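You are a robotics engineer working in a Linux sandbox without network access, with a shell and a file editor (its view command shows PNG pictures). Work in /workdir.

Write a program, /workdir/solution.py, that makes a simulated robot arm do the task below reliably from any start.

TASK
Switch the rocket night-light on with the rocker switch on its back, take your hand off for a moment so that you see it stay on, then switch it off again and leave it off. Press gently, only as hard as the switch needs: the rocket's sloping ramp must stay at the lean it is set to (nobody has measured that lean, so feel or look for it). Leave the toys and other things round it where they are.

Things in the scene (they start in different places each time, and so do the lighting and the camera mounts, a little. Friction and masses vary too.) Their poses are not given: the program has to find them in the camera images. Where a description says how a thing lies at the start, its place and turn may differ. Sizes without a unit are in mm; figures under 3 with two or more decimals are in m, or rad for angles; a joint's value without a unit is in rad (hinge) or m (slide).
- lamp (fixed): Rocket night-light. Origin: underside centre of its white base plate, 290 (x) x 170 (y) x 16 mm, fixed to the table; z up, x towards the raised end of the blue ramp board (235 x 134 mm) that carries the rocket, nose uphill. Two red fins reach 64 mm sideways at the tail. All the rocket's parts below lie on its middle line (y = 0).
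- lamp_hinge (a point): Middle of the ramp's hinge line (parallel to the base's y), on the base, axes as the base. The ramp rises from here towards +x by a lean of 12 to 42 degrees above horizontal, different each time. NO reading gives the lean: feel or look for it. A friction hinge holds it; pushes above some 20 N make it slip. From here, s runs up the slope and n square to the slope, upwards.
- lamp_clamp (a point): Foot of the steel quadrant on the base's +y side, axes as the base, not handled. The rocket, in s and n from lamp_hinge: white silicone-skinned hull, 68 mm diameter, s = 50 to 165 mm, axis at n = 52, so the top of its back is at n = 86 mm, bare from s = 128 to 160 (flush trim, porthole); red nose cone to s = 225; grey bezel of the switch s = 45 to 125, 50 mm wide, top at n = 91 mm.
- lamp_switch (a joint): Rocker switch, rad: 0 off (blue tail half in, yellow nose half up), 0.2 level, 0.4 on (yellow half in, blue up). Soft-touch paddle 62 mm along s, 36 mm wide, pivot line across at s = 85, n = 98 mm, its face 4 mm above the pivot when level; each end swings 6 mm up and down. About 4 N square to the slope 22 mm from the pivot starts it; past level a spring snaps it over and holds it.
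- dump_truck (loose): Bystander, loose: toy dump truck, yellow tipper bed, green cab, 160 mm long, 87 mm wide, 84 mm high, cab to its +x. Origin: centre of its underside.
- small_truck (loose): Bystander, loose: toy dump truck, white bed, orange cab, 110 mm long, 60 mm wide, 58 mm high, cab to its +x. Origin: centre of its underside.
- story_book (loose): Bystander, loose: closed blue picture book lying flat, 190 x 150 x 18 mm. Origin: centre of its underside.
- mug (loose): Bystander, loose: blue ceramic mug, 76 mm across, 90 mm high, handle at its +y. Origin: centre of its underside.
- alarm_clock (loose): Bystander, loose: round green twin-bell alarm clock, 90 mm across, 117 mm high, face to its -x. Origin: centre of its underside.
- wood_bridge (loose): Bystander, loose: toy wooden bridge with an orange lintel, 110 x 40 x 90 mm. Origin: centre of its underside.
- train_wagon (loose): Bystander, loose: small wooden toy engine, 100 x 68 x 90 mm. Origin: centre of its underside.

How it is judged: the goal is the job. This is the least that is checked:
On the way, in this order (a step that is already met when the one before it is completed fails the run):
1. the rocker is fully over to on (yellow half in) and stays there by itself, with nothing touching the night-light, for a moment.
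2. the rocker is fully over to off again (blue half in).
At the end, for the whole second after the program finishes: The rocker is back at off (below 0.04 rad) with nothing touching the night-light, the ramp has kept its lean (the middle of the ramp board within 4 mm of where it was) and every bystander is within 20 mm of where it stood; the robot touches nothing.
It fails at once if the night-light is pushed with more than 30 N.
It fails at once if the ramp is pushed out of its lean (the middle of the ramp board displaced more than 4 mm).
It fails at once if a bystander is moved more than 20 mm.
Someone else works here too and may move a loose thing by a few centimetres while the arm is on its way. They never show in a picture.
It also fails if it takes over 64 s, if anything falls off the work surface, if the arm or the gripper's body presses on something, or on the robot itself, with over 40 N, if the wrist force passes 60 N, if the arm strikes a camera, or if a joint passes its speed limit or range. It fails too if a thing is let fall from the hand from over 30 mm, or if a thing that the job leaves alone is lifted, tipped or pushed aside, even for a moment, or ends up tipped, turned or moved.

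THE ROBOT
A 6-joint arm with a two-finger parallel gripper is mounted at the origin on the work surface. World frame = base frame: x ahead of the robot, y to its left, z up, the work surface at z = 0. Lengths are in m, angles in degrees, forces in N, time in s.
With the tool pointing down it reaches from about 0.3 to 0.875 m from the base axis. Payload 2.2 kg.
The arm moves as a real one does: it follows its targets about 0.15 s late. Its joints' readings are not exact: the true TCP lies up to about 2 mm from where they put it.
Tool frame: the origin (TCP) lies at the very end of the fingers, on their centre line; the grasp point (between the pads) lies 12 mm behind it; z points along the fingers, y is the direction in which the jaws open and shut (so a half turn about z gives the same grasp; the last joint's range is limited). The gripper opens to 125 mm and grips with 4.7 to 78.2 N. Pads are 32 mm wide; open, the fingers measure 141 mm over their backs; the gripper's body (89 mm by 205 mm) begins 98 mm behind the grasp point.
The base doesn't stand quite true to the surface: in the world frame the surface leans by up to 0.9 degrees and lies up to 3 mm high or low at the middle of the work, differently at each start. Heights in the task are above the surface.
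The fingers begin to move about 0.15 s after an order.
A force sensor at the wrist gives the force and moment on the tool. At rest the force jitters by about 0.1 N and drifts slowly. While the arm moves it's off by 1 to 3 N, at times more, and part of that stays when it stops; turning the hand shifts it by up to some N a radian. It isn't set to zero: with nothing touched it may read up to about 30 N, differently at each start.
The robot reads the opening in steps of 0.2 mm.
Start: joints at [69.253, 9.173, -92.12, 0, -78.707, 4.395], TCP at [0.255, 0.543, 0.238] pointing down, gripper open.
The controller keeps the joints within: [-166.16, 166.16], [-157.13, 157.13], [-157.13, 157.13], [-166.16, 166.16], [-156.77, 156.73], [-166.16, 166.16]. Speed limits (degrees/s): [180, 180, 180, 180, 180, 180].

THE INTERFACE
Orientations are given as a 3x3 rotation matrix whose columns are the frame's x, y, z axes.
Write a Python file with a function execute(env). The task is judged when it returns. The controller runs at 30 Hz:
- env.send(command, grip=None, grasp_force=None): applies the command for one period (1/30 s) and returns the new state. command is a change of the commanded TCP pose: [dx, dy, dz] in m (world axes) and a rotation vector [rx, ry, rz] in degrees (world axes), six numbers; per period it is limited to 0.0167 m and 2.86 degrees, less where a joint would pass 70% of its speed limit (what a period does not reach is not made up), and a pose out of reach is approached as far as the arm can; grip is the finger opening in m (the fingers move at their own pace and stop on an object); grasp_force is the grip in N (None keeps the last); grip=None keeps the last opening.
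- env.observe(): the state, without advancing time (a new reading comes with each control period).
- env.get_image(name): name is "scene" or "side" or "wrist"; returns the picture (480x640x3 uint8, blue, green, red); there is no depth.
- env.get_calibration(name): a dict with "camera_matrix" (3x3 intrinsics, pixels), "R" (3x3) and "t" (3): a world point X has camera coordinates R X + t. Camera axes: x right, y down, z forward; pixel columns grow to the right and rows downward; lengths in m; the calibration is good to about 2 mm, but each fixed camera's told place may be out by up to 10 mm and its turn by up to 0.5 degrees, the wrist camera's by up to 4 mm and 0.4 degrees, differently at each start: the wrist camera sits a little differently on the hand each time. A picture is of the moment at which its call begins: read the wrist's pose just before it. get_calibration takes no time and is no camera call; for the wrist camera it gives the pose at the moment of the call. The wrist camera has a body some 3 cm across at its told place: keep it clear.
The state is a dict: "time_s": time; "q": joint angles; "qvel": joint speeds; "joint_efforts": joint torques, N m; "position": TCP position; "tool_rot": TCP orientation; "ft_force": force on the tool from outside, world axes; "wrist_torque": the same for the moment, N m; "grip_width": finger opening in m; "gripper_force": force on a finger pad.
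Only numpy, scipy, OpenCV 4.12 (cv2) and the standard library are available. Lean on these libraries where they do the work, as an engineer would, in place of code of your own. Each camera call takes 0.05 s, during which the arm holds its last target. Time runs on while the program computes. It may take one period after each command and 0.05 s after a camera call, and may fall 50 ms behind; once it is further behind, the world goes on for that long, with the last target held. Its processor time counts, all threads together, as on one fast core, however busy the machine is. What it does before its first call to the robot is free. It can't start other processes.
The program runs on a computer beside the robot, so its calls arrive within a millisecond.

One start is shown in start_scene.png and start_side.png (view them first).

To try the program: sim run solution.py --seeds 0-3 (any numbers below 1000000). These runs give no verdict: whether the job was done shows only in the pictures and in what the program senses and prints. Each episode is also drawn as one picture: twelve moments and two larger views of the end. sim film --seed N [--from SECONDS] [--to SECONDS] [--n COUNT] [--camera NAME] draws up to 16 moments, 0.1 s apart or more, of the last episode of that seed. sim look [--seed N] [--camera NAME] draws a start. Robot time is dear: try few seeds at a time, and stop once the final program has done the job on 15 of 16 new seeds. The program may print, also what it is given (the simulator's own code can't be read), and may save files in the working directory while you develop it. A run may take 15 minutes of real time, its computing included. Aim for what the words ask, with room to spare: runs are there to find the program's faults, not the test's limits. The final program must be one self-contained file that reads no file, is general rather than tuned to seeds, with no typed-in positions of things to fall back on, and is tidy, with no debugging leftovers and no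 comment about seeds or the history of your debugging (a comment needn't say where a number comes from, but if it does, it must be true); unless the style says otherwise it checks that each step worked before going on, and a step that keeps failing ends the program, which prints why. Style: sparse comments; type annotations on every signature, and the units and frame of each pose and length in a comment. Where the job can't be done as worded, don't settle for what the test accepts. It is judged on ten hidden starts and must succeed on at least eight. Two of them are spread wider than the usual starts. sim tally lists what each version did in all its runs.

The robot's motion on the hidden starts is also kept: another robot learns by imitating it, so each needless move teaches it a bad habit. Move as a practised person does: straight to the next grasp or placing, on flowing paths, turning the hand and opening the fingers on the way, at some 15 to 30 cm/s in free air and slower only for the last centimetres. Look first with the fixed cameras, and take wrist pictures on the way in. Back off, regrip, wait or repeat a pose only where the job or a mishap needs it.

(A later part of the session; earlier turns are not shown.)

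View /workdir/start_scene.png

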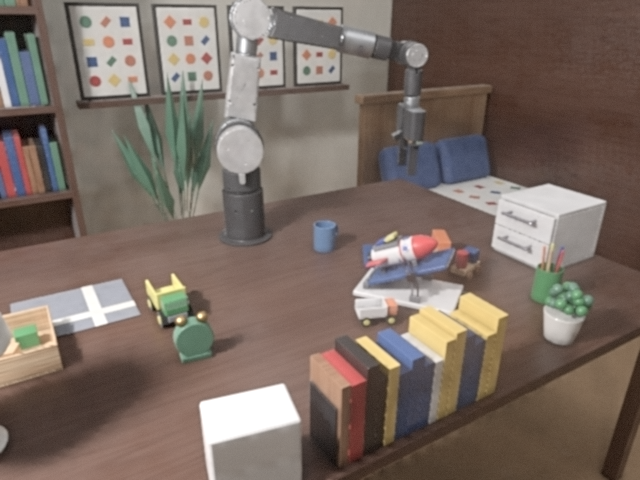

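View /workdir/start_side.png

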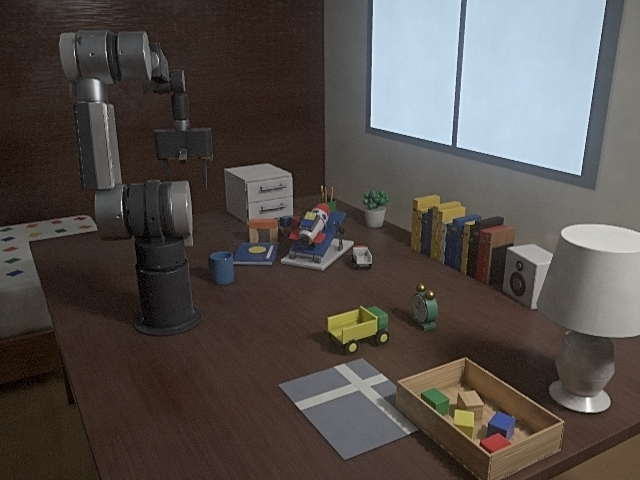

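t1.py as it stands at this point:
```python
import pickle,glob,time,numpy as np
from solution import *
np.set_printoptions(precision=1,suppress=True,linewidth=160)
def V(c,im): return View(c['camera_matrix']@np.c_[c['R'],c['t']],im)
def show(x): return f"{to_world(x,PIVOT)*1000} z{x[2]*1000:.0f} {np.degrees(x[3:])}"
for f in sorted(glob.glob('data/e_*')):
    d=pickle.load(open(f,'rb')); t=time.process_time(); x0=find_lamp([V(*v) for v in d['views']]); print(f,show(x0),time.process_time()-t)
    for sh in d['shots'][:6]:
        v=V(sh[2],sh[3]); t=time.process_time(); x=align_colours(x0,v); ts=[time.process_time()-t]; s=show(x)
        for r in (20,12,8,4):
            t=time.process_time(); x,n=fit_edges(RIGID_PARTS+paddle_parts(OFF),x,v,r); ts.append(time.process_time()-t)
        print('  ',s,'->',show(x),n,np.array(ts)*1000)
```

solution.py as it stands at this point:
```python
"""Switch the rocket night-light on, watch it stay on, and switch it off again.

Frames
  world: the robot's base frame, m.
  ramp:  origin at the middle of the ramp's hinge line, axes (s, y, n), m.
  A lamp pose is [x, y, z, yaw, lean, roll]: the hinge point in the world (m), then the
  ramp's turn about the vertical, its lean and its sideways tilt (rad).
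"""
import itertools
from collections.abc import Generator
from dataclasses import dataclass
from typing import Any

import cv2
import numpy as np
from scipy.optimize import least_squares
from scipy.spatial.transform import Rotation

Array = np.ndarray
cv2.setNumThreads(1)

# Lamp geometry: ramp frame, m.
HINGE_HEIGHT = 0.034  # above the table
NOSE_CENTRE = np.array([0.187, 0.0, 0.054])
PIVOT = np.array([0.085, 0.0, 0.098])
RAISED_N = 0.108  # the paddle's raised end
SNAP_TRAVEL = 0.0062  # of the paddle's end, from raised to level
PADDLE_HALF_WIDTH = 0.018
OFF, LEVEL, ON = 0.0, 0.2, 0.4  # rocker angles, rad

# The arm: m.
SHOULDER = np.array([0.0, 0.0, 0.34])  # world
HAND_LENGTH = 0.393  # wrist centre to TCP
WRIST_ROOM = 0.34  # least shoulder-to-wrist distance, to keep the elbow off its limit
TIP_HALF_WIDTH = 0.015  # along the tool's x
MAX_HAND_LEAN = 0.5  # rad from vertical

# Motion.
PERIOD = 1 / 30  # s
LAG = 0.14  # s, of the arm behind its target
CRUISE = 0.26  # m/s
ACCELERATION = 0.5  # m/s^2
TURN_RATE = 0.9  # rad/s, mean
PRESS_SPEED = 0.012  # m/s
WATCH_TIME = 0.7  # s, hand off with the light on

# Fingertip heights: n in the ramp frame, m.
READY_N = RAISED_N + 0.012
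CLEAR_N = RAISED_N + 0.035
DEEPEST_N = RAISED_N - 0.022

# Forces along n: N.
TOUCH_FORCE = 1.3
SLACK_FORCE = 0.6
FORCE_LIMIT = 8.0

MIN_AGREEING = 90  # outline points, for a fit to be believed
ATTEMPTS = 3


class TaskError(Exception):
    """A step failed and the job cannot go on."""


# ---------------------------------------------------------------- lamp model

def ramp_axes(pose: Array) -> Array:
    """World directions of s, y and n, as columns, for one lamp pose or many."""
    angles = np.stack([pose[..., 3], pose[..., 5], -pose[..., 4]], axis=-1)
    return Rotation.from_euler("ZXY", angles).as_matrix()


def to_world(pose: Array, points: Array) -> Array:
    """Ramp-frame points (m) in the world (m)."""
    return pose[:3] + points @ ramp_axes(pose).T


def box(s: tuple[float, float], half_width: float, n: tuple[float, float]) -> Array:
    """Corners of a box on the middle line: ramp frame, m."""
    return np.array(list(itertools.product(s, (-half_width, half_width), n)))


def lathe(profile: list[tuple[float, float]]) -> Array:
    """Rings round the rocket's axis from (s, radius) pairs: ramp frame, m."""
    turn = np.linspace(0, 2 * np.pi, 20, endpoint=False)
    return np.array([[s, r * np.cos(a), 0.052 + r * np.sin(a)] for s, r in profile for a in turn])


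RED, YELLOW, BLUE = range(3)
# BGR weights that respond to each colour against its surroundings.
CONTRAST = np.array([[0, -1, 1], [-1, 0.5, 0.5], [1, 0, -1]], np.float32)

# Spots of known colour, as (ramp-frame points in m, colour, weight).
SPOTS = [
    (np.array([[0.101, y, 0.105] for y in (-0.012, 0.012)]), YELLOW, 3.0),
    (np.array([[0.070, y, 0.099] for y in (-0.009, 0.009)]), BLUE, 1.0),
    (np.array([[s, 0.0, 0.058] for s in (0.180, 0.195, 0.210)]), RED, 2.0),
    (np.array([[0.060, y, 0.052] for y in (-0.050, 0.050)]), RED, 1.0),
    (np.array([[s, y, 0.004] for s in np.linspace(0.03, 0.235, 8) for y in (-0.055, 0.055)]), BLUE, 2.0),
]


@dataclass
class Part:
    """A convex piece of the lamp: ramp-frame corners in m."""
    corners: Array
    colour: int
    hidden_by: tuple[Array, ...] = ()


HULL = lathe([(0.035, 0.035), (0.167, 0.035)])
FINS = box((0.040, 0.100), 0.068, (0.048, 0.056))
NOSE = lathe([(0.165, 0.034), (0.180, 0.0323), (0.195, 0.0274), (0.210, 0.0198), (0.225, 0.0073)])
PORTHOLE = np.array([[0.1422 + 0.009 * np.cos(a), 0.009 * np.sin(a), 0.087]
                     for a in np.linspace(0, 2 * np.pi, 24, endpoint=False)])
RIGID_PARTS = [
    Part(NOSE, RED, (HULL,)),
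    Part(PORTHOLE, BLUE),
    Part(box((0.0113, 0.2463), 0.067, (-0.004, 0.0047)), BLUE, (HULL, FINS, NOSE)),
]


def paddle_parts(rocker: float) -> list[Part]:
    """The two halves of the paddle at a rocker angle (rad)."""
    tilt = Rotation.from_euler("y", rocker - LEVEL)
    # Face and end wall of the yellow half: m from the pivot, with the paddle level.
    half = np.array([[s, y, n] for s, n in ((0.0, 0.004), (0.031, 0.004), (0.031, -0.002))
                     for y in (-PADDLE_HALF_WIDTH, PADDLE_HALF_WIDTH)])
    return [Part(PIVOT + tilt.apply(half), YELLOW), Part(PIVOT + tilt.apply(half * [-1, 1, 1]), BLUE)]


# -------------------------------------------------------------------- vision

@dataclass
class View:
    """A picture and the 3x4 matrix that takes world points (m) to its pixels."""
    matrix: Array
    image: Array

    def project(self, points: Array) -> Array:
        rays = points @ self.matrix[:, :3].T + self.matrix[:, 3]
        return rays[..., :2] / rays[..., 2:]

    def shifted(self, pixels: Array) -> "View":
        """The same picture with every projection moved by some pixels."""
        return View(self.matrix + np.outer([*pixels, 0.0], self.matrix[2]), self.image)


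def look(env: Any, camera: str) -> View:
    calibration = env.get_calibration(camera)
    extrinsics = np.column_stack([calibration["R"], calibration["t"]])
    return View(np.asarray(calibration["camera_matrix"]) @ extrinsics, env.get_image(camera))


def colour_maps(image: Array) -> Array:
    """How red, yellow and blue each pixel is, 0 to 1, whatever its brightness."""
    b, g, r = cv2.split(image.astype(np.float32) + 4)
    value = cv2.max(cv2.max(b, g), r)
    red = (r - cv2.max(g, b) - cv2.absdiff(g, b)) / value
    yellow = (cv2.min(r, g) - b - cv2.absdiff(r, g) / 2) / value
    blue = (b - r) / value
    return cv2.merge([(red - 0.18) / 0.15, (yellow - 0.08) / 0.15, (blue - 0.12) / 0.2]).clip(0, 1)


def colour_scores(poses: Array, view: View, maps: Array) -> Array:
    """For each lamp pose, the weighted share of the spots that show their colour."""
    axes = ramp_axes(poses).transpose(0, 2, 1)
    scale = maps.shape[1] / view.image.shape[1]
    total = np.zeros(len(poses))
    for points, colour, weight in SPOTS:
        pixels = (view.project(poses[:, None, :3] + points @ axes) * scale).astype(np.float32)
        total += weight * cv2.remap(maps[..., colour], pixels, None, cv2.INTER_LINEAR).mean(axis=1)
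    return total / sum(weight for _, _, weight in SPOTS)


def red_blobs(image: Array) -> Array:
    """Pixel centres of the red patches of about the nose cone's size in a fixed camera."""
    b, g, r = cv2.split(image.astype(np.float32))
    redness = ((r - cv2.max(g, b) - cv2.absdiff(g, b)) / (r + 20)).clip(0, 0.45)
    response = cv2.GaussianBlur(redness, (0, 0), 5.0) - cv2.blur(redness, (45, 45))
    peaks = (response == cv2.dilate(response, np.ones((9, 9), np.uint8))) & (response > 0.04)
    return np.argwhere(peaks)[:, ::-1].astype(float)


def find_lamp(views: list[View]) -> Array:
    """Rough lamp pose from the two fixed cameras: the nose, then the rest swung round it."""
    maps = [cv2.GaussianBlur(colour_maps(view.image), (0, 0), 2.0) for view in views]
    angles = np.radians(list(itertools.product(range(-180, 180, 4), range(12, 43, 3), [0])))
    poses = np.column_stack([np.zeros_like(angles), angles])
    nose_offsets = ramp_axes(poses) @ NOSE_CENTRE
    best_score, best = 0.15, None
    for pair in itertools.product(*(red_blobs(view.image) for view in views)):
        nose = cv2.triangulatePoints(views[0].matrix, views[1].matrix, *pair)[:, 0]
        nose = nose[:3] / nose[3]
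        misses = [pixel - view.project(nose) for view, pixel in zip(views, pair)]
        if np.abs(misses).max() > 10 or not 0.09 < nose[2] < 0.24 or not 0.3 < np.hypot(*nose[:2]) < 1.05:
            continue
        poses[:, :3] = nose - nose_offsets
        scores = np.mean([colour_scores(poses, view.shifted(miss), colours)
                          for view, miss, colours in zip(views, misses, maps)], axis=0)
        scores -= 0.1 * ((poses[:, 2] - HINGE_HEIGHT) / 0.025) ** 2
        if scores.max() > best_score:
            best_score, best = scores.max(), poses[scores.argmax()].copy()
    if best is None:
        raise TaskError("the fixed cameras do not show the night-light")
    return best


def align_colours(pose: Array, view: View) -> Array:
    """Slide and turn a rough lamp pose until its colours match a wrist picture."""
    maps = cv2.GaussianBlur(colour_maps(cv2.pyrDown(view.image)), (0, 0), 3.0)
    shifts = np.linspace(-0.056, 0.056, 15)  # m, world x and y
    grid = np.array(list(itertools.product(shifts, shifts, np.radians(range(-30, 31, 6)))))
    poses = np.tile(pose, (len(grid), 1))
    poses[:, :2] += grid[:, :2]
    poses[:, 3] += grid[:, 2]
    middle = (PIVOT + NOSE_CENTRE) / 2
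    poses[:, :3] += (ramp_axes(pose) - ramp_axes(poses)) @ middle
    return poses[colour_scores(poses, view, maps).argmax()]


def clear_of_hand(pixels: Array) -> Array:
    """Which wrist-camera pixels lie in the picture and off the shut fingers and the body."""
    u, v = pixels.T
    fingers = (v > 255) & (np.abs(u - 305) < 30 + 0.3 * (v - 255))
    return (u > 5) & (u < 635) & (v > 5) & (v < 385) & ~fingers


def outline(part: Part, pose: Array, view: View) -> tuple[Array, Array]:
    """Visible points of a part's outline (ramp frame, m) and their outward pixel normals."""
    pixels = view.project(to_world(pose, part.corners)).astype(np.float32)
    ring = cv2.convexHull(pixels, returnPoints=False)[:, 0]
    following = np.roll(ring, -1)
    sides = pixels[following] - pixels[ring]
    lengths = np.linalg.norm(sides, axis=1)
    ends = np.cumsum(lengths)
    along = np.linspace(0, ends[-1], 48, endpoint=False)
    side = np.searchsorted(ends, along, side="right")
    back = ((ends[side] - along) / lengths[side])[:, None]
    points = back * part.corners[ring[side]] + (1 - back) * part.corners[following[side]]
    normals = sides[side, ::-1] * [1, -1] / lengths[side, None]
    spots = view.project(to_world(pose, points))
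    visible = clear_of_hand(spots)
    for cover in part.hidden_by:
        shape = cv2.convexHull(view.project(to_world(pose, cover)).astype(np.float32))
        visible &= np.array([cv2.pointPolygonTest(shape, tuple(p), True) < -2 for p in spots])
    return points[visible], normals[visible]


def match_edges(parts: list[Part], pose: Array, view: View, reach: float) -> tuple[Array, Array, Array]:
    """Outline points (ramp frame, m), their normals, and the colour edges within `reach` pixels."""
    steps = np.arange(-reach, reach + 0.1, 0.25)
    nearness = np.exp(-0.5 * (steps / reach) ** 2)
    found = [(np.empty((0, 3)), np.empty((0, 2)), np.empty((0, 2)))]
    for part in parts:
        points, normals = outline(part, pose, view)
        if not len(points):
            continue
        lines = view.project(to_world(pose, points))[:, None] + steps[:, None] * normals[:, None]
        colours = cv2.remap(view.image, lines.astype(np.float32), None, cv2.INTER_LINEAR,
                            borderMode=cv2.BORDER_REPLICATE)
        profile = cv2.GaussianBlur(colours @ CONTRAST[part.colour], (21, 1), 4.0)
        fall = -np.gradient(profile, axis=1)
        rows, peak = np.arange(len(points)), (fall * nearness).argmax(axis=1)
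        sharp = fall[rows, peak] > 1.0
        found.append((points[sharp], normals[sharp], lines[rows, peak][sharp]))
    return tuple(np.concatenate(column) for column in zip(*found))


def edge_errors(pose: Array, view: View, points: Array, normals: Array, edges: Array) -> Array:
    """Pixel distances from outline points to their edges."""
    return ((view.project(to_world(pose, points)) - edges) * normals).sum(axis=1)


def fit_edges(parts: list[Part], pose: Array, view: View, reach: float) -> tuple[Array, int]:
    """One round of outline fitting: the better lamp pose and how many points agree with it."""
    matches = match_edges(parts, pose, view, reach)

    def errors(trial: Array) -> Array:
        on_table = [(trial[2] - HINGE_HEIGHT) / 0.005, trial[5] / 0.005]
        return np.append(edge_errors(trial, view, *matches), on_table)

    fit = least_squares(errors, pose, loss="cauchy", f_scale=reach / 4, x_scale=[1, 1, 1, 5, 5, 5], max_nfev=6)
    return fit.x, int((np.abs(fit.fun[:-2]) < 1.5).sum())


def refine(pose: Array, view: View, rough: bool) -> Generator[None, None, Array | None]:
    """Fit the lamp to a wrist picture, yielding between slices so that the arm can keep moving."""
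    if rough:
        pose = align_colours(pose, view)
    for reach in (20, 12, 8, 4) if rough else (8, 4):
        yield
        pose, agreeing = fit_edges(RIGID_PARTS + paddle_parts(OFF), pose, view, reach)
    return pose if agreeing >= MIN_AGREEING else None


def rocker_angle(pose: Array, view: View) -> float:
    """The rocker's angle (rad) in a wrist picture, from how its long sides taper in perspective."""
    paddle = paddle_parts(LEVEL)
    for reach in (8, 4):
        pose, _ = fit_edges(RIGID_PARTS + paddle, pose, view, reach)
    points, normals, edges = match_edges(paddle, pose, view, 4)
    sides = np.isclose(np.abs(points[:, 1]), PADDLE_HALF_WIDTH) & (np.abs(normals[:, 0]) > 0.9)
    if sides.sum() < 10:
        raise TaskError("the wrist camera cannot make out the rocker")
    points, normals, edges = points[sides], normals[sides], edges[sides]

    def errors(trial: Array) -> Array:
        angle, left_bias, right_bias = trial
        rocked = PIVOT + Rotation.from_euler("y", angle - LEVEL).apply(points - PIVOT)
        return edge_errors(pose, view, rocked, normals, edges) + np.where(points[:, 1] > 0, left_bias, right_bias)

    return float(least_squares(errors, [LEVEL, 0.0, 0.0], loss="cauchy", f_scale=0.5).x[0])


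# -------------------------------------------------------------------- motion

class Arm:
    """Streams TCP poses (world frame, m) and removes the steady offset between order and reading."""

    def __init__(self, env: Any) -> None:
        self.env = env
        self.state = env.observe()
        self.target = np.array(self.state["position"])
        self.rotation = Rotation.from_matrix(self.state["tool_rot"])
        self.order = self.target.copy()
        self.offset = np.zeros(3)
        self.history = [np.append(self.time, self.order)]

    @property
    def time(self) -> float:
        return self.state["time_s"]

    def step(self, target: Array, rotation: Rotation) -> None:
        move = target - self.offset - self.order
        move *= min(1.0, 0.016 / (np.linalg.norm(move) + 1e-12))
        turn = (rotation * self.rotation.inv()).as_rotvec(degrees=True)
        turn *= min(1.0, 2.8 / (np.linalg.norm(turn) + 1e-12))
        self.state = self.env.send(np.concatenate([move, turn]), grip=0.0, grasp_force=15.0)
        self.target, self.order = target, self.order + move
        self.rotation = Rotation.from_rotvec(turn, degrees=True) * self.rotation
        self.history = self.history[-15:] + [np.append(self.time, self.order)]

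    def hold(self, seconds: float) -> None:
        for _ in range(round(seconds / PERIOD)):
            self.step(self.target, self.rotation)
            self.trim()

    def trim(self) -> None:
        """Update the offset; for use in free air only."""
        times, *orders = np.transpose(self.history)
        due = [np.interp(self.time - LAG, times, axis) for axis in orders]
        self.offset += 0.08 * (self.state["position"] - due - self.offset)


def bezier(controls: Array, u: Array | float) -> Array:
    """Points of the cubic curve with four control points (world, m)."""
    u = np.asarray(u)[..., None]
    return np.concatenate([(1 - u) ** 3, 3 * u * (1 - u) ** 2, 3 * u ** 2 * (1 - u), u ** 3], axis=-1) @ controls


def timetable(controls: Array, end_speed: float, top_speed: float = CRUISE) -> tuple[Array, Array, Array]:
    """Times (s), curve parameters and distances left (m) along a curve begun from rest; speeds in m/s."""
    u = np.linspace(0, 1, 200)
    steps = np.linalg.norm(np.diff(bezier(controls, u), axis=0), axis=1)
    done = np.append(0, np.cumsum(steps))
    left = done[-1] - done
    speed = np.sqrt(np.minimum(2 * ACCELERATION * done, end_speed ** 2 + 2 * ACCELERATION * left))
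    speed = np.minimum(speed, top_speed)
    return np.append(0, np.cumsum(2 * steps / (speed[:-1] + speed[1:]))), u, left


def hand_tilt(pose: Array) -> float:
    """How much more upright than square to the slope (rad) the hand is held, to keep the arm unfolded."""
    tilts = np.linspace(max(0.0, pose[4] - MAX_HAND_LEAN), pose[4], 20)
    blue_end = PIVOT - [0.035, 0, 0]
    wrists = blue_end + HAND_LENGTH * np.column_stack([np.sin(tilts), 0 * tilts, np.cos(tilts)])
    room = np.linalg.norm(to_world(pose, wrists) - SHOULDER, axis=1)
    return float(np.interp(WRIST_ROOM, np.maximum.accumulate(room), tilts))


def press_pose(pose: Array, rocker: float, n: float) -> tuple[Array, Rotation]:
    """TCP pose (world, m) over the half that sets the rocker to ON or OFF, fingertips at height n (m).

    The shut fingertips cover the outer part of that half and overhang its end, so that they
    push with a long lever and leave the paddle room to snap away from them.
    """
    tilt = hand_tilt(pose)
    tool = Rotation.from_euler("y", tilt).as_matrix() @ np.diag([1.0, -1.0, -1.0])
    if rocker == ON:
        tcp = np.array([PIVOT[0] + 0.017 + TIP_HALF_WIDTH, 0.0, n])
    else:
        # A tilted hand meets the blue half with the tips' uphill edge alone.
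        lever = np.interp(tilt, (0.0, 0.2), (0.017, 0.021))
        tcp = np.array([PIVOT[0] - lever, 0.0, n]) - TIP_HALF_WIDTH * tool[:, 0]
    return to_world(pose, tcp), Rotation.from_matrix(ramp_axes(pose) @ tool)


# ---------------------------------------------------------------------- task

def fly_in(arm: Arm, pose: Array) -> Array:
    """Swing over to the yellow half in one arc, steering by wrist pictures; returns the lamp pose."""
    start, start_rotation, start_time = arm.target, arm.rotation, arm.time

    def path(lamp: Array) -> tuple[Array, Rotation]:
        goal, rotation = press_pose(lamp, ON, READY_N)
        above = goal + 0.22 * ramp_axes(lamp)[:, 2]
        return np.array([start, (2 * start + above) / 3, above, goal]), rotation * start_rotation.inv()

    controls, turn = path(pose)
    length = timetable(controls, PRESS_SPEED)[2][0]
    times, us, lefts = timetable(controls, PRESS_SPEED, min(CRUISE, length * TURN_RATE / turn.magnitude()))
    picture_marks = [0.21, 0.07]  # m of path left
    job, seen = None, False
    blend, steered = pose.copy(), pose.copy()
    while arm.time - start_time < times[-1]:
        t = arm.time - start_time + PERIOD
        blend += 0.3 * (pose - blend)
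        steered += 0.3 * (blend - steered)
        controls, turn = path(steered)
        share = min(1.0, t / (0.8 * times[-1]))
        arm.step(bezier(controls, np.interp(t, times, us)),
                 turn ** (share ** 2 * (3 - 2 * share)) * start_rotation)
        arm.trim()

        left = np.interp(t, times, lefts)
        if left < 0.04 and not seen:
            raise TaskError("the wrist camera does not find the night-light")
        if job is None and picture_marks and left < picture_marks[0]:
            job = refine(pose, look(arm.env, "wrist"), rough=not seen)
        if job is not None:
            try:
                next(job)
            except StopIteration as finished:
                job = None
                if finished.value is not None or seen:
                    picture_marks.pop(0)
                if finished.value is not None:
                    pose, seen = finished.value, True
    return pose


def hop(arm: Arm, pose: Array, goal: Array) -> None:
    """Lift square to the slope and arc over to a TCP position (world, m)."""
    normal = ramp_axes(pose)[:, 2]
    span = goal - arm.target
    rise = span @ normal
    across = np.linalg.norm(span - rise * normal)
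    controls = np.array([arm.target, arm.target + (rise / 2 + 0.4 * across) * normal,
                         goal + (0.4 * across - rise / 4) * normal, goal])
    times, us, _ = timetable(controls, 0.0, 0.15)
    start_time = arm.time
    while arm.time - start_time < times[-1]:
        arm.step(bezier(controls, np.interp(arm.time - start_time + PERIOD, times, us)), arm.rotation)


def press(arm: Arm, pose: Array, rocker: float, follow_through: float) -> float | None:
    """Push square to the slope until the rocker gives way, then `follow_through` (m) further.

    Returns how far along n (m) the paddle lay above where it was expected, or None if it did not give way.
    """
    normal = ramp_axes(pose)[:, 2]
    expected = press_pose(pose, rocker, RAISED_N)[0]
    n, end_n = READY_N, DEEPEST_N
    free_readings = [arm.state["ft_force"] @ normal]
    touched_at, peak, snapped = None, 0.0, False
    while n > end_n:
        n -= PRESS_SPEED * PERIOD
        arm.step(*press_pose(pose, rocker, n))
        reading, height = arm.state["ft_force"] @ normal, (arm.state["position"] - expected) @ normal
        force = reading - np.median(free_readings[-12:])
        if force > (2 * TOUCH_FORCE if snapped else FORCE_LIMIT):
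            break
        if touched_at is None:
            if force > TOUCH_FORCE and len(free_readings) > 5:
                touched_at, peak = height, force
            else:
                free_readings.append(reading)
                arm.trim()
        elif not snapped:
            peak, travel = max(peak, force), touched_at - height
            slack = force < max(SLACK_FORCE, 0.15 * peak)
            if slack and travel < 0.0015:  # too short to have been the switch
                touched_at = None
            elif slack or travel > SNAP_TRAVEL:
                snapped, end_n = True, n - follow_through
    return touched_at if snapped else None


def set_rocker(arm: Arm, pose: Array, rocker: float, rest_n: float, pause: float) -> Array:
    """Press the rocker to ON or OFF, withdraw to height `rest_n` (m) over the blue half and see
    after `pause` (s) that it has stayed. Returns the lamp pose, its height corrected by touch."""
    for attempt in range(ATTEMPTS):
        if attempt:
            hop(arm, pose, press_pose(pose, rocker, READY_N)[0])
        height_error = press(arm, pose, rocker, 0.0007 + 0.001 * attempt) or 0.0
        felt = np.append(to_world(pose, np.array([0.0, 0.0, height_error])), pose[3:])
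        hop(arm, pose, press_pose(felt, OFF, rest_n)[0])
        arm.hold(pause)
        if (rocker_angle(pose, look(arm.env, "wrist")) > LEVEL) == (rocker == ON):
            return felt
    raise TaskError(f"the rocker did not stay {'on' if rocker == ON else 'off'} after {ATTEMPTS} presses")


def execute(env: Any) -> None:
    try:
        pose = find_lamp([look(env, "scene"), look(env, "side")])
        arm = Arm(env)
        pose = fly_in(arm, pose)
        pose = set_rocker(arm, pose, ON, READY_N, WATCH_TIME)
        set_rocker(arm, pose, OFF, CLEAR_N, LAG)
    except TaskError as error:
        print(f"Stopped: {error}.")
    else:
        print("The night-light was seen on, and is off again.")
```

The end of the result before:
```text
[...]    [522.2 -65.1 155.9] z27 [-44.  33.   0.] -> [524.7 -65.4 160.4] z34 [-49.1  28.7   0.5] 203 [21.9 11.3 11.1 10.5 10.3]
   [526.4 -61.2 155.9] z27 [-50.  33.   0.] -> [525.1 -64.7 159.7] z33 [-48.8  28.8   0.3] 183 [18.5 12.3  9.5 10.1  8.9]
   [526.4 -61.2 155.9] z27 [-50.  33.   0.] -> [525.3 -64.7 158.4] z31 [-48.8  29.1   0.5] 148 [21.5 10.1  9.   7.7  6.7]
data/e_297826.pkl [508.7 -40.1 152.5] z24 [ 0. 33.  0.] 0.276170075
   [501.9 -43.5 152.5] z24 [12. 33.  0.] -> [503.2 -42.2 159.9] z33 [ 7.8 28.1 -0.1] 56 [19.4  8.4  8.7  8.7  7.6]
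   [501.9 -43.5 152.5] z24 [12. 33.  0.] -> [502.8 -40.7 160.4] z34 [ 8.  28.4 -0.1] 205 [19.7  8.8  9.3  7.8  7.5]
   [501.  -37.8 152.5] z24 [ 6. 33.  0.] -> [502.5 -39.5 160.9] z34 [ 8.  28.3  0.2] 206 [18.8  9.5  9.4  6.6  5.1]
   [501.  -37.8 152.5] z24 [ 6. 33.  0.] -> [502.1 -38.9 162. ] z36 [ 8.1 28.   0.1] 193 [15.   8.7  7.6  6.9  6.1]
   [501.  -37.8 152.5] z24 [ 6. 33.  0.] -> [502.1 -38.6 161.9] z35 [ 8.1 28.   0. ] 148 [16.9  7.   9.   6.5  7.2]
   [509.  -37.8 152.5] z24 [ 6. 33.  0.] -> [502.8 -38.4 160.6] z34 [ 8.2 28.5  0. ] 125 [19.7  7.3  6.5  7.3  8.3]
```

```bash
cd /workdir; cat > t9.py <<'E'
import pickle,glob,numpy as np,time
import solution as S
from solution import *
np.set_printoptions(precision=2,suppress=True,linewidth=250)
for f in sorted(glob.glob('data/r_*')):
    d=pickle.load(open(f,'rb')); x=[e[3] for e in d['ev'] if e[0]=='fly_in'][0]; views=[View(*s[1:]) for s in d['shots'][:2]]
    maps = [cv2.GaussianBlur(colour_maps(view.image), (0, 0), 2.0) for view in views]
    angles = np.radians(list(itertools.product(range(-180, 180, 4), range(12, 43, 3), [0])))
    poses = np.column_stack([np.zeros_like(angles), angles]); no = ramp_axes(poses) @ NOSE_CENTRE; out=[]
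    for pair in itertools.product(*(red_blobs(view.image) for view in views)):
        nose = cv2.triangulatePoints(views[0].matrix, views[1].matrix, *pair)[:, 0]; nose = nose[:3] / nose[3]
        misses = [pixel - view.project(nose) for view, pixel in zip(views, pair)]
        if np.abs(misses).max() > 14 or not 0.08 < nose[2] < 0.25 or not 0.3 < np.hypot(*nose[:2]) < 1.05: continue
        poses[:, :3] = nose - no
        sc=np.array([colour_scores(poses, view.shifted(miss), c) for view, miss, c in zip(views, misses, maps)]); t=sc.mean(0)-0.1 * ((poses[:, 2] - HINGE_HEIGHT) / 0.025) ** 2; k=t.argmax()
        out.append((t[k],*sc[:,k],np.abs(misses).max(),*nose,*np.degrees(poses[k,3:5])))
    print(f,to_world(x,NOSE_CENTRE),np.degrees(x[3:5]),len(out)); print(np.array(sorted(out)[::-1][:4]))
E
python3 t9.py
```

```text
data/r_284869.pkl [0.67 0.1  0.2 ] [-5.73 41.63] 15
[[   0.51    0.3     0.72    6.95    0.67    0.1     0.21   -4.     42.  ]
 [   0.45    0.4     0.57    4.41    1.     -0.23    0.17 -108.     36.  ]
 [   0.39    0.25    0.54    8.4     1.03   -0.21    0.15   12.     21.  ]
 [   0.37    0.07    0.69   11.18    0.73    0.21    0.21   -4.     42.  ]]
data/r_287298.pkl [ 0.69 -0.08  0.19] [-6.29 35.82] 12
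[[   0.58    0.46    0.69    1.87    0.68   -0.09    0.2    -8.     39.  ]
 [   0.39    0.11    0.67   10.17    0.66   -0.15    0.2    -8.     39.  ]
 [   0.36    0.39    0.5     3.62    0.99   -0.25    0.16 -104.     36.  ]
 [   0.34    0.26    0.44    0.98    1.02   -0.22    0.15    4.     21.  ]]
data/r_287396.pkl [0.65 0.06 0.17] [ 7.96 29.38] 28
[[   0.56    0.48    0.65    3.27    0.64    0.04    0.18    0.     33.  ]
 [   0.37    0.35    0.4     5.81    0.72    0.18    0.14 -104.     18.  ]
 [   0.37    0.17    0.64    5.88    0.68    0.12    0.17    0.     33.  ]
 [   0.36    0.51    0.21    0.13    1.     -0.24    0.17 -140.     27.  ]]
data/r_297826.pkl [ 0.61 -0.02  0.17] [ 8.   28.17] 16
[[   0.58    0.43    0.76    0.71    0.62   -0.04    0.17    0.     33.  ]
 [   0.4     0.53    0.27    3.21    1.     -0.24    0.15 -152.     21.  ]
 [   0.31    0.05    0.58    5.64    0.92   -0.33    0.2  -100.     39.  ]
 [   0.26    0.31    0.26    2.26    0.6     0.23    0.18   32.     39.  ]]
data/r_308501.pkl [0.72 0.09 0.18] [-23.51  29.83] 11
[[  0.55   0.42   0.67   2.1    0.71   0.08   0.17 -20.    30.  ]
 [  0.44   0.22   0.65   5.13   0.69   0.03   0.18 -24.    33.  ]
 [  0.37   0.2    0.57   6.52   0.76   0.17   0.15 -16.    24.  ]
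 [  0.36   0.4    0.34   7.36   0.8    0.23   0.13 -56.    15.  ]]
data/r_309808.pkl [0.71 0.16 0.17] [-32.56  28.35] 31
[[   0.53    0.39    0.68    1.04    0.71    0.15    0.17  -36.     30.  ]
 [   0.42    0.14    0.72   13.52    0.7     0.15    0.19  -48.     36.  ]
 [   0.41    0.58    0.24    1.      1.     -0.24    0.16 -148.     24.  ]
 [   0.41    0.23    0.6     4.39    0.68    0.11    0.17  -16.     27.  ]]
```

```bash
cd /workdir; python3 - <<'E'
s=open('solution.py').read()
def rep(a,b):
    global s
    assert s.count(a)==1,a
    s=s.replace(a,b)
rep("RED, YELLOW, BLUE = range(3)","RED, YELLOW, BLUE, WHITE = range(4)")
rep("respond to each colour against its surroundings","set red, yellow and blue off from their surroundings")
rep('''BLUE, 2.0),
]''','''BLUE, 2.0),
    (np.array([[s, y, 0.052] for s in (0.095, 0.115, 0.150) for y in (-0.028, 0.028)]), WHITE, 2.0),
]''')
rep('''"""How red, yellow and blue each pixel is, 0 to 1, whatever its brightness."""''','''"""How red, yellow, blue and white each pixel is, 0 to 1, whatever its brightness."""''')
rep('''    return cv2.merge([(red - 0.18) / 0.15, (yellow - 0.08) / 0.15, (blue - 0.12) / 0.2]).clip(0, 1)''','''    white = cv2.min(cv2.min(b, g), r) / value
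    return cv2.merge([(red - 0.18) / 0.15, (yellow - 0.08) / 0.15,
                      (blue - 0.12) / 0.2, (white - 0.75) / 0.12]).clip(0, 1)''')
rep("np.abs(misses).max() > 10 or not 0.09 < nose[2] < 0.24 or not 0.3 < np.hypot(*nose[:2]) < 1.05","np.abs(misses).max() > 14 or not 0.09 < nose[2] < 0.24 or not 0.3 < np.hypot(*nose[:2]) < 0.95")
rep('''np.mean([colour_scores(poses, view.shifted(miss), colours)
                          for view, miss, colours in zip(views, misses, maps)], axis=0)
        scores -= 0.1 * ((poses[:, 2] - HINGE_HEIGHT) / 0.025) ** 2''','''np.sqrt(np.prod([colour_scores(poses, view.shifted(miss), colours)
                                  for view, miss, colours in zip(views, misses, maps)], axis=0))
        scores -= 0.1 * ((poses[:, 2] - HINGE_HEIGHT) / 0.035) ** 2 + 0.003 * np.abs(misses).max()''')
rep("response > 0.04","response > 0.06")
open('solution.py','w').write(s)
t=open('t9.py').read().replace("sc.mean(0)-0.1 * ((poses[:, 2] - HINGE_HEIGHT) / 0.025) ** 2","np.sqrt(sc.prod(0))-0.1 * ((poses[:, 2] - HINGE_HEIGHT) / 0.035) ** 2-.003*np.abs(misses).max()").replace("1.05","0.95").replace("[:4]","[:3]")
t+='''
    for v in views:
        b,g,r=cv2.split(v.image.astype(np.float32)); rd=((r-cv2.max(g,b)-cv2.absdiff(g,b))/(r+20)).clip(0,.45); rs=cv2.GaussianBlur(rd,(0,0),5.)-cv2.blur(rd,(45,45)); u,w=v.project(to_world(x,NOSE_CENTRE)).astype(int); print(' resp %.2f'%rs[w-10:w+10,u-10:u+10].max(),end='')
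    print()
'''
open('t9.py','w').write(t)
E
export OMP_NUM_THREADS=1 OPENBLAS_NUM_THREADS=1; python3 t9.py; python3 t7.py | head -6;  python3 t1.py | grep pkl
```

```text
data/r_284869.pkl [0.67 0.1  0.2 ] [-5.73 41.63] 6
[[   0.49    0.35    0.75    6.95    0.67    0.1     0.21   -4.     42.  ]
 [   0.29    0.29    0.45   10.48    0.6     0.15    0.11    8.     15.  ]
 [   0.27    0.3     0.32   11.18    0.73    0.21    0.21 -168.     42.  ]]
 resp 0.23 resp 0.28
data/r_287298.pkl [ 0.69 -0.08  0.19] [-6.29 35.82] 3
[[  0.58   0.5    0.7    1.87   0.68  -0.09   0.2   -8.    36.  ]
 [  0.31   0.17   0.7   10.17   0.66  -0.15   0.2  -16.    42.  ]
 [  0.25   0.31   0.26   2.73   0.57  -0.12   0.11 -52.    12.  ]]
 resp 0.27 resp 0.26
data/r_287396.pkl [0.65 0.06 0.17] [ 7.96 29.38] 6
[[   0.56    0.49    0.67    3.27    0.64    0.04    0.18    0.     33.  ]
 [   0.3     0.33    0.46    1.33    0.52    0.13    0.09  -60.     12.  ]
 [   0.27    0.2     0.38    0.54    0.78   -0.45    0.17 -104.     30.  ]]
 resp 0.25 resp 0.26
data/r_297826.pkl [ 0.61 -0.02  0.17] [ 8.   28.17] 5
[[   0.56    0.44    0.74    0.71    0.62   -0.04    0.17    0.     33.  ]
 [   0.29    0.3     0.57    4.51    0.49    0.03    0.09 -160.     12.  ]
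 [   0.22    0.18    0.42   11.36    0.73   -0.49    0.21 -104.     39.  ]]
 resp 0.24 resp 0.27
data/r_308501.pkl [0.72 0.09 0.18] [-23.51  29.83] 3
[[  0.54   0.43   0.69   2.1    0.71   0.08   0.17 -24.    30.  ]
 [  0.35   0.34   0.51   7.36   0.8    0.23   0.13 -20.    21.  ]
 [  0.19   0.38   0.26  10.24   0.62   0.15   0.09  20.    12.  ]]
 resp 0.26 resp 0.27
data/r_309808.pkl [0.71 0.16 0.17] [-32.56  28.35] 6
[[  0.5    0.37   0.71   1.04   0.71   0.15   0.17 -32.    30.  ]
 [  0.41   0.28   0.64   4.39   0.68   0.11   0.17 -16.    27.  ]
 [  0.3    0.16   0.7   13.52   0.7    0.15   0.19 -40.    36.  ]]
 resp 0.23 resp 0.28
data/r_284869.pkl [23.7  5.7  2.6] 0.23 [(3, 0), (3, 0), (3, 0), (3, 0), (3, 0), (3, 0), (3, 0), (3, 0), (3, 0), (3, 0), (3, 0), (3, 0), (3, 0), (3, 0), (3, 0), (3, 0), (3, 0), (3, 0), (3, 0), (3, 0)] t0 0.62 [(2.2, 0.08), (2.8, 0.08), (6.7, 0.08)]
data/r_287298.pkl [24.9  5.7  3.2] 0.28 [(1, 0), (1, 0), (1, 0), (1, 0), (1, 0), (1, 0), (1, 0), (1, 0), (1, 0), (1, 0), (1, 0), (1, 0), (1, 0), (1, 0), (1, 0), (1, 0), (1, 0), (1, 0), (1, 0), (1, 0)] t0 0.13 [(2.5, 0.08), (3.0, 0.08), (6.7, 0.08)]
data/r_287396.pkl [28.5  8.   3.6] 0.46 [(1, 0), (0, 0), (1, 0), (0, 0), (0, 0), (0, 0), (1, 0), (0, 0), (1, 0), (0, 0), (0, 0), (1, 0), (1, 0), (1, 0), (0, 0), (0, 0), (0, 0), (1, 0), (0, 0), (0, 0)] t0 0.23 [(2.0, 0.08), (2.5, 0.08), (6.1, 0.08)]
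data/r_297826.pkl [27.   8.   4.8] 0.49 [(2, 0), (2, 0), (2, 0), (2, 0), (2, 0), (2, 0), (2, 0), (2, 0), (2, 0), (2, 0), (2, 0), (2, 0), (2, 0), (2, 0), (2, 0), (2, 0), (2, 0), (2, 0), (2, 0), (2, 0)] t0 0.25 [(2.4, 0.08), (2.8, 0.08), (6.7, 0.08)]
data/r_308501.pkl [49.1 15.5  3.2] 0.23 [(1, 0), (1, 0), (1, 0), (1, 0), (1, 0), (1, 0), (1, 0), (1, 0), (1, 0), (1, 0), (1, 0), (1, 0), (1, 0), (1, 0), (1, 0), (1, 0), (1, 0), (1, 0), (1, 0), (1, 0)] t0 0.23 [(2.0, 0.08), (2.5, 0.08), (6.4, 0.08)]
data/r_309808.pkl [78.1 12.6  4.3] 0.83 [(5, 2), (5, 2), (6, 1), (5, 1), (5, 2), (5, 4), (5, 1), (5, 2), (5, 1), (5, 2), (6, 1), (5, 1), (5, 2), (5, 1), (32, 2), (6, 1), (5, 0), (6, 2), (5, 1), (6, 0)] t0 0.72 [(2.3, 0.08), (2.8, 0.08), (6.8, 0.08)]
data/e_274042.pkl [610.5  -1.3 143.4] z21 [20. 21.  0.] 0.133740164
data/e_277155.pkl [532.8 -54.3 155.9] z27 [-52.  33.   0.] 0.11655676199999987
data/e_297826.pkl [508.7 -40.1 152.5] z24 [ 0. 33.  0.] 0.149805631
```

```bash
cd /workdir; sed -i 's/MIN_AGREEING = 90 /MIN_AGREEING = 120 /; s/if rough else (8, 4)/if rough else (12, 8, 4)/' solution.py
cat solution.py wrap.txt > fault.py; cat >> fault.py <<'E'
_p=press
def press(arm,pose,rocker,ft):
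    global DEEPEST_N
    keep=DEEPEST_N
    if ft<.001: DEEPEST_N=.1075
    r=_p(arm,pose,rocker,ft); DEEPEST_N=keep; return r
E
sim run fault.py --seeds 1 | grep -v drawn; sed -n 1,75p solution.py; awk 'length>120' solution.py
```

```text
seed 1: ran (16.84 s, 0.34 s of it while the program computed)
  peaks (forces smoothed over 0.04 s; joint_speed as a share of its limit): {'wrist_N': 3.6, 'joint_speed': 0.48}
  printed:
    The night-light was seen on, and is off again.
    data/r_297826.pkl lamp [474.3 -42.5  34.8] [ 8.1 28.3  0.1] tilt 1 coarse err [ 6.2 -1.3 -8.8] [-8.1  4.7]
    agree [177, 203, 206, 211, 181, 180, 180, 152, 152, 152, 153, 160, 161, 160, 161] angles [0.05, 0.34, 0.35, 0.03] q3 -141
     press: touch [116.9   0.1 107.4] err [-0.1  0.1 -0.9] depth 0.0 F 1.9 2.6 2.2 0.8 -0.7 -0.1 -0.1 -0.1
     press: touch [116.7   0.1 107.4] err [-0.3  0.1  1.4] depth 8.9 F 2.3 2.9 2.9 2.4 2.7 2.7 2.4 2.3 2.3 1.9 1.7 1.4 0.9 0.6 0.4 -0.4 -0.3 -0.2 -0.2 -0.1 -0.3 2.3 3.0 2.6 1.2 -1.4 -1.0 -1.3 -0.6
     press: touch [ 52.1  -0.  119.3] err [-0.5 -0.  -0. ] depth 11.6 F -0.3 -0.3 -0.3 -0.0 0.0 -0.0 -0.1 0.1 0.0 -0.3 0.1 0.2 -0.1 -0.5 -0.1 0.0 -0.2 -0.3 -0.1 -0.3 -0.2 -0.9 -0.3 -0.5 -0.5 0.0 -0.2 -0.1 -0.3 -0.3 -0.4 -0.3 -0.4 -0.5 -0.2 -0.3 -0.7 -1.1 -0.7 -1.7 -1.7
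     press: touch [ 52.5   0.1 106.6] err [-0.1  0.1  1.7] depth 8.8 F 2.8 4.1 4.0 3.6 3.7 3.6 3.4 3.1 2.5 1.7 1.2 1.1 1.1 0.6 -0.3 -0.1 -0.0 -0.1 0.1 -0.3 -0.1 -0.1 -0.1 -0.4 -0.8 -1.1 -0.4 -0.9 -0.9
1 run
"""Switch the rocket night-light on, watch it stay on, and switch it off again.

Frames
  world: the robot's base frame, m.
  ramp:  origin at the middle of the ramp's hinge line, axes (s, y, n), m.
  A lamp pose is [x, y, z, yaw, lean, roll]: the hinge point in the world (m), then the
  ramp's turn about the vertical, its lean and its sideways tilt (rad).
"""
import itertools
from collections.abc import Generator
from dataclasses import dataclass
from typing import Any

import cv2
import numpy as np
from scipy.optimize import least_squares
from scipy.spatial.transform import Rotation

Array = np.ndarray
cv2.setNumThreads(1)

# Lamp geometry: ramp frame, m.
HINGE_HEIGHT = 0.034  # above the table
NOSE_CENTRE = np.array([0.187, 0.0, 0.054])
PIVOT = np.array([0.085, 0.0, 0.098])
RAISED_N = 0.108  # the paddle's raised end
SNAP_TRAVEL = 0.0062  # of the paddle's end, from raised to level
PADDLE_HALF_WIDTH = 0.018
OFF, LEVEL, ON = 0.0, 0.2, 0.4  # rocker angles, rad

# The arm: m.
SHOULDER = np.array([0.0, 0.0, 0.34])  # world
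HAND_LENGTH = 0.393  # wrist centre to TCP
WRIST_ROOM = 0.34  # least shoulder-to-wrist distance, to keep the elbow off its limit
TIP_HALF_WIDTH = 0.015  # along the tool's x
MAX_HAND_LEAN = 0.5  # rad from vertical

# Motion.
PERIOD = 1 / 30  # s
LAG = 0.14  # s, of the arm behind its target
CRUISE = 0.26  # m/s
ACCELERATION = 0.5  # m/s^2
TURN_RATE = 0.9  # rad/s, mean
PRESS_SPEED = 0.012  # m/s
WATCH_TIME = 0.7  # s, hand off with the light on

# Fingertip heights: n in the ramp frame, m.
READY_N = RAISED_N + 0.012
CLEAR_N = RAISED_N + 0.035
DEEPEST_N = RAISED_N - 0.022

# Forces along n: N.
TOUCH_FORCE = 1.3
SLACK_FORCE = 0.6
FORCE_LIMIT = 8.0

MIN_AGREEING = 120  # outline points, for a fit to be believed
ATTEMPTS = 3


class TaskError(Exception):
    """A step failed and the job cannot go on."""


# ---------------------------------------------------------------- lamp model

def ramp_axes(pose: Array) -> Array:
    """World directions of s, y and n, as columns, for one lamp pose or many."""
    angles = np.stack([pose[..., 3], pose[..., 5], -pose[..., 4]], axis=-1)
    return Rotation.from_euler("ZXY", angles).as_matrix()


def to_world(pose: Array, points: Array) -> Array:
    """Ramp-frame points (m) in the world (m)."""
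    return pose[:3] + points @ ramp_axes(pose).T
```

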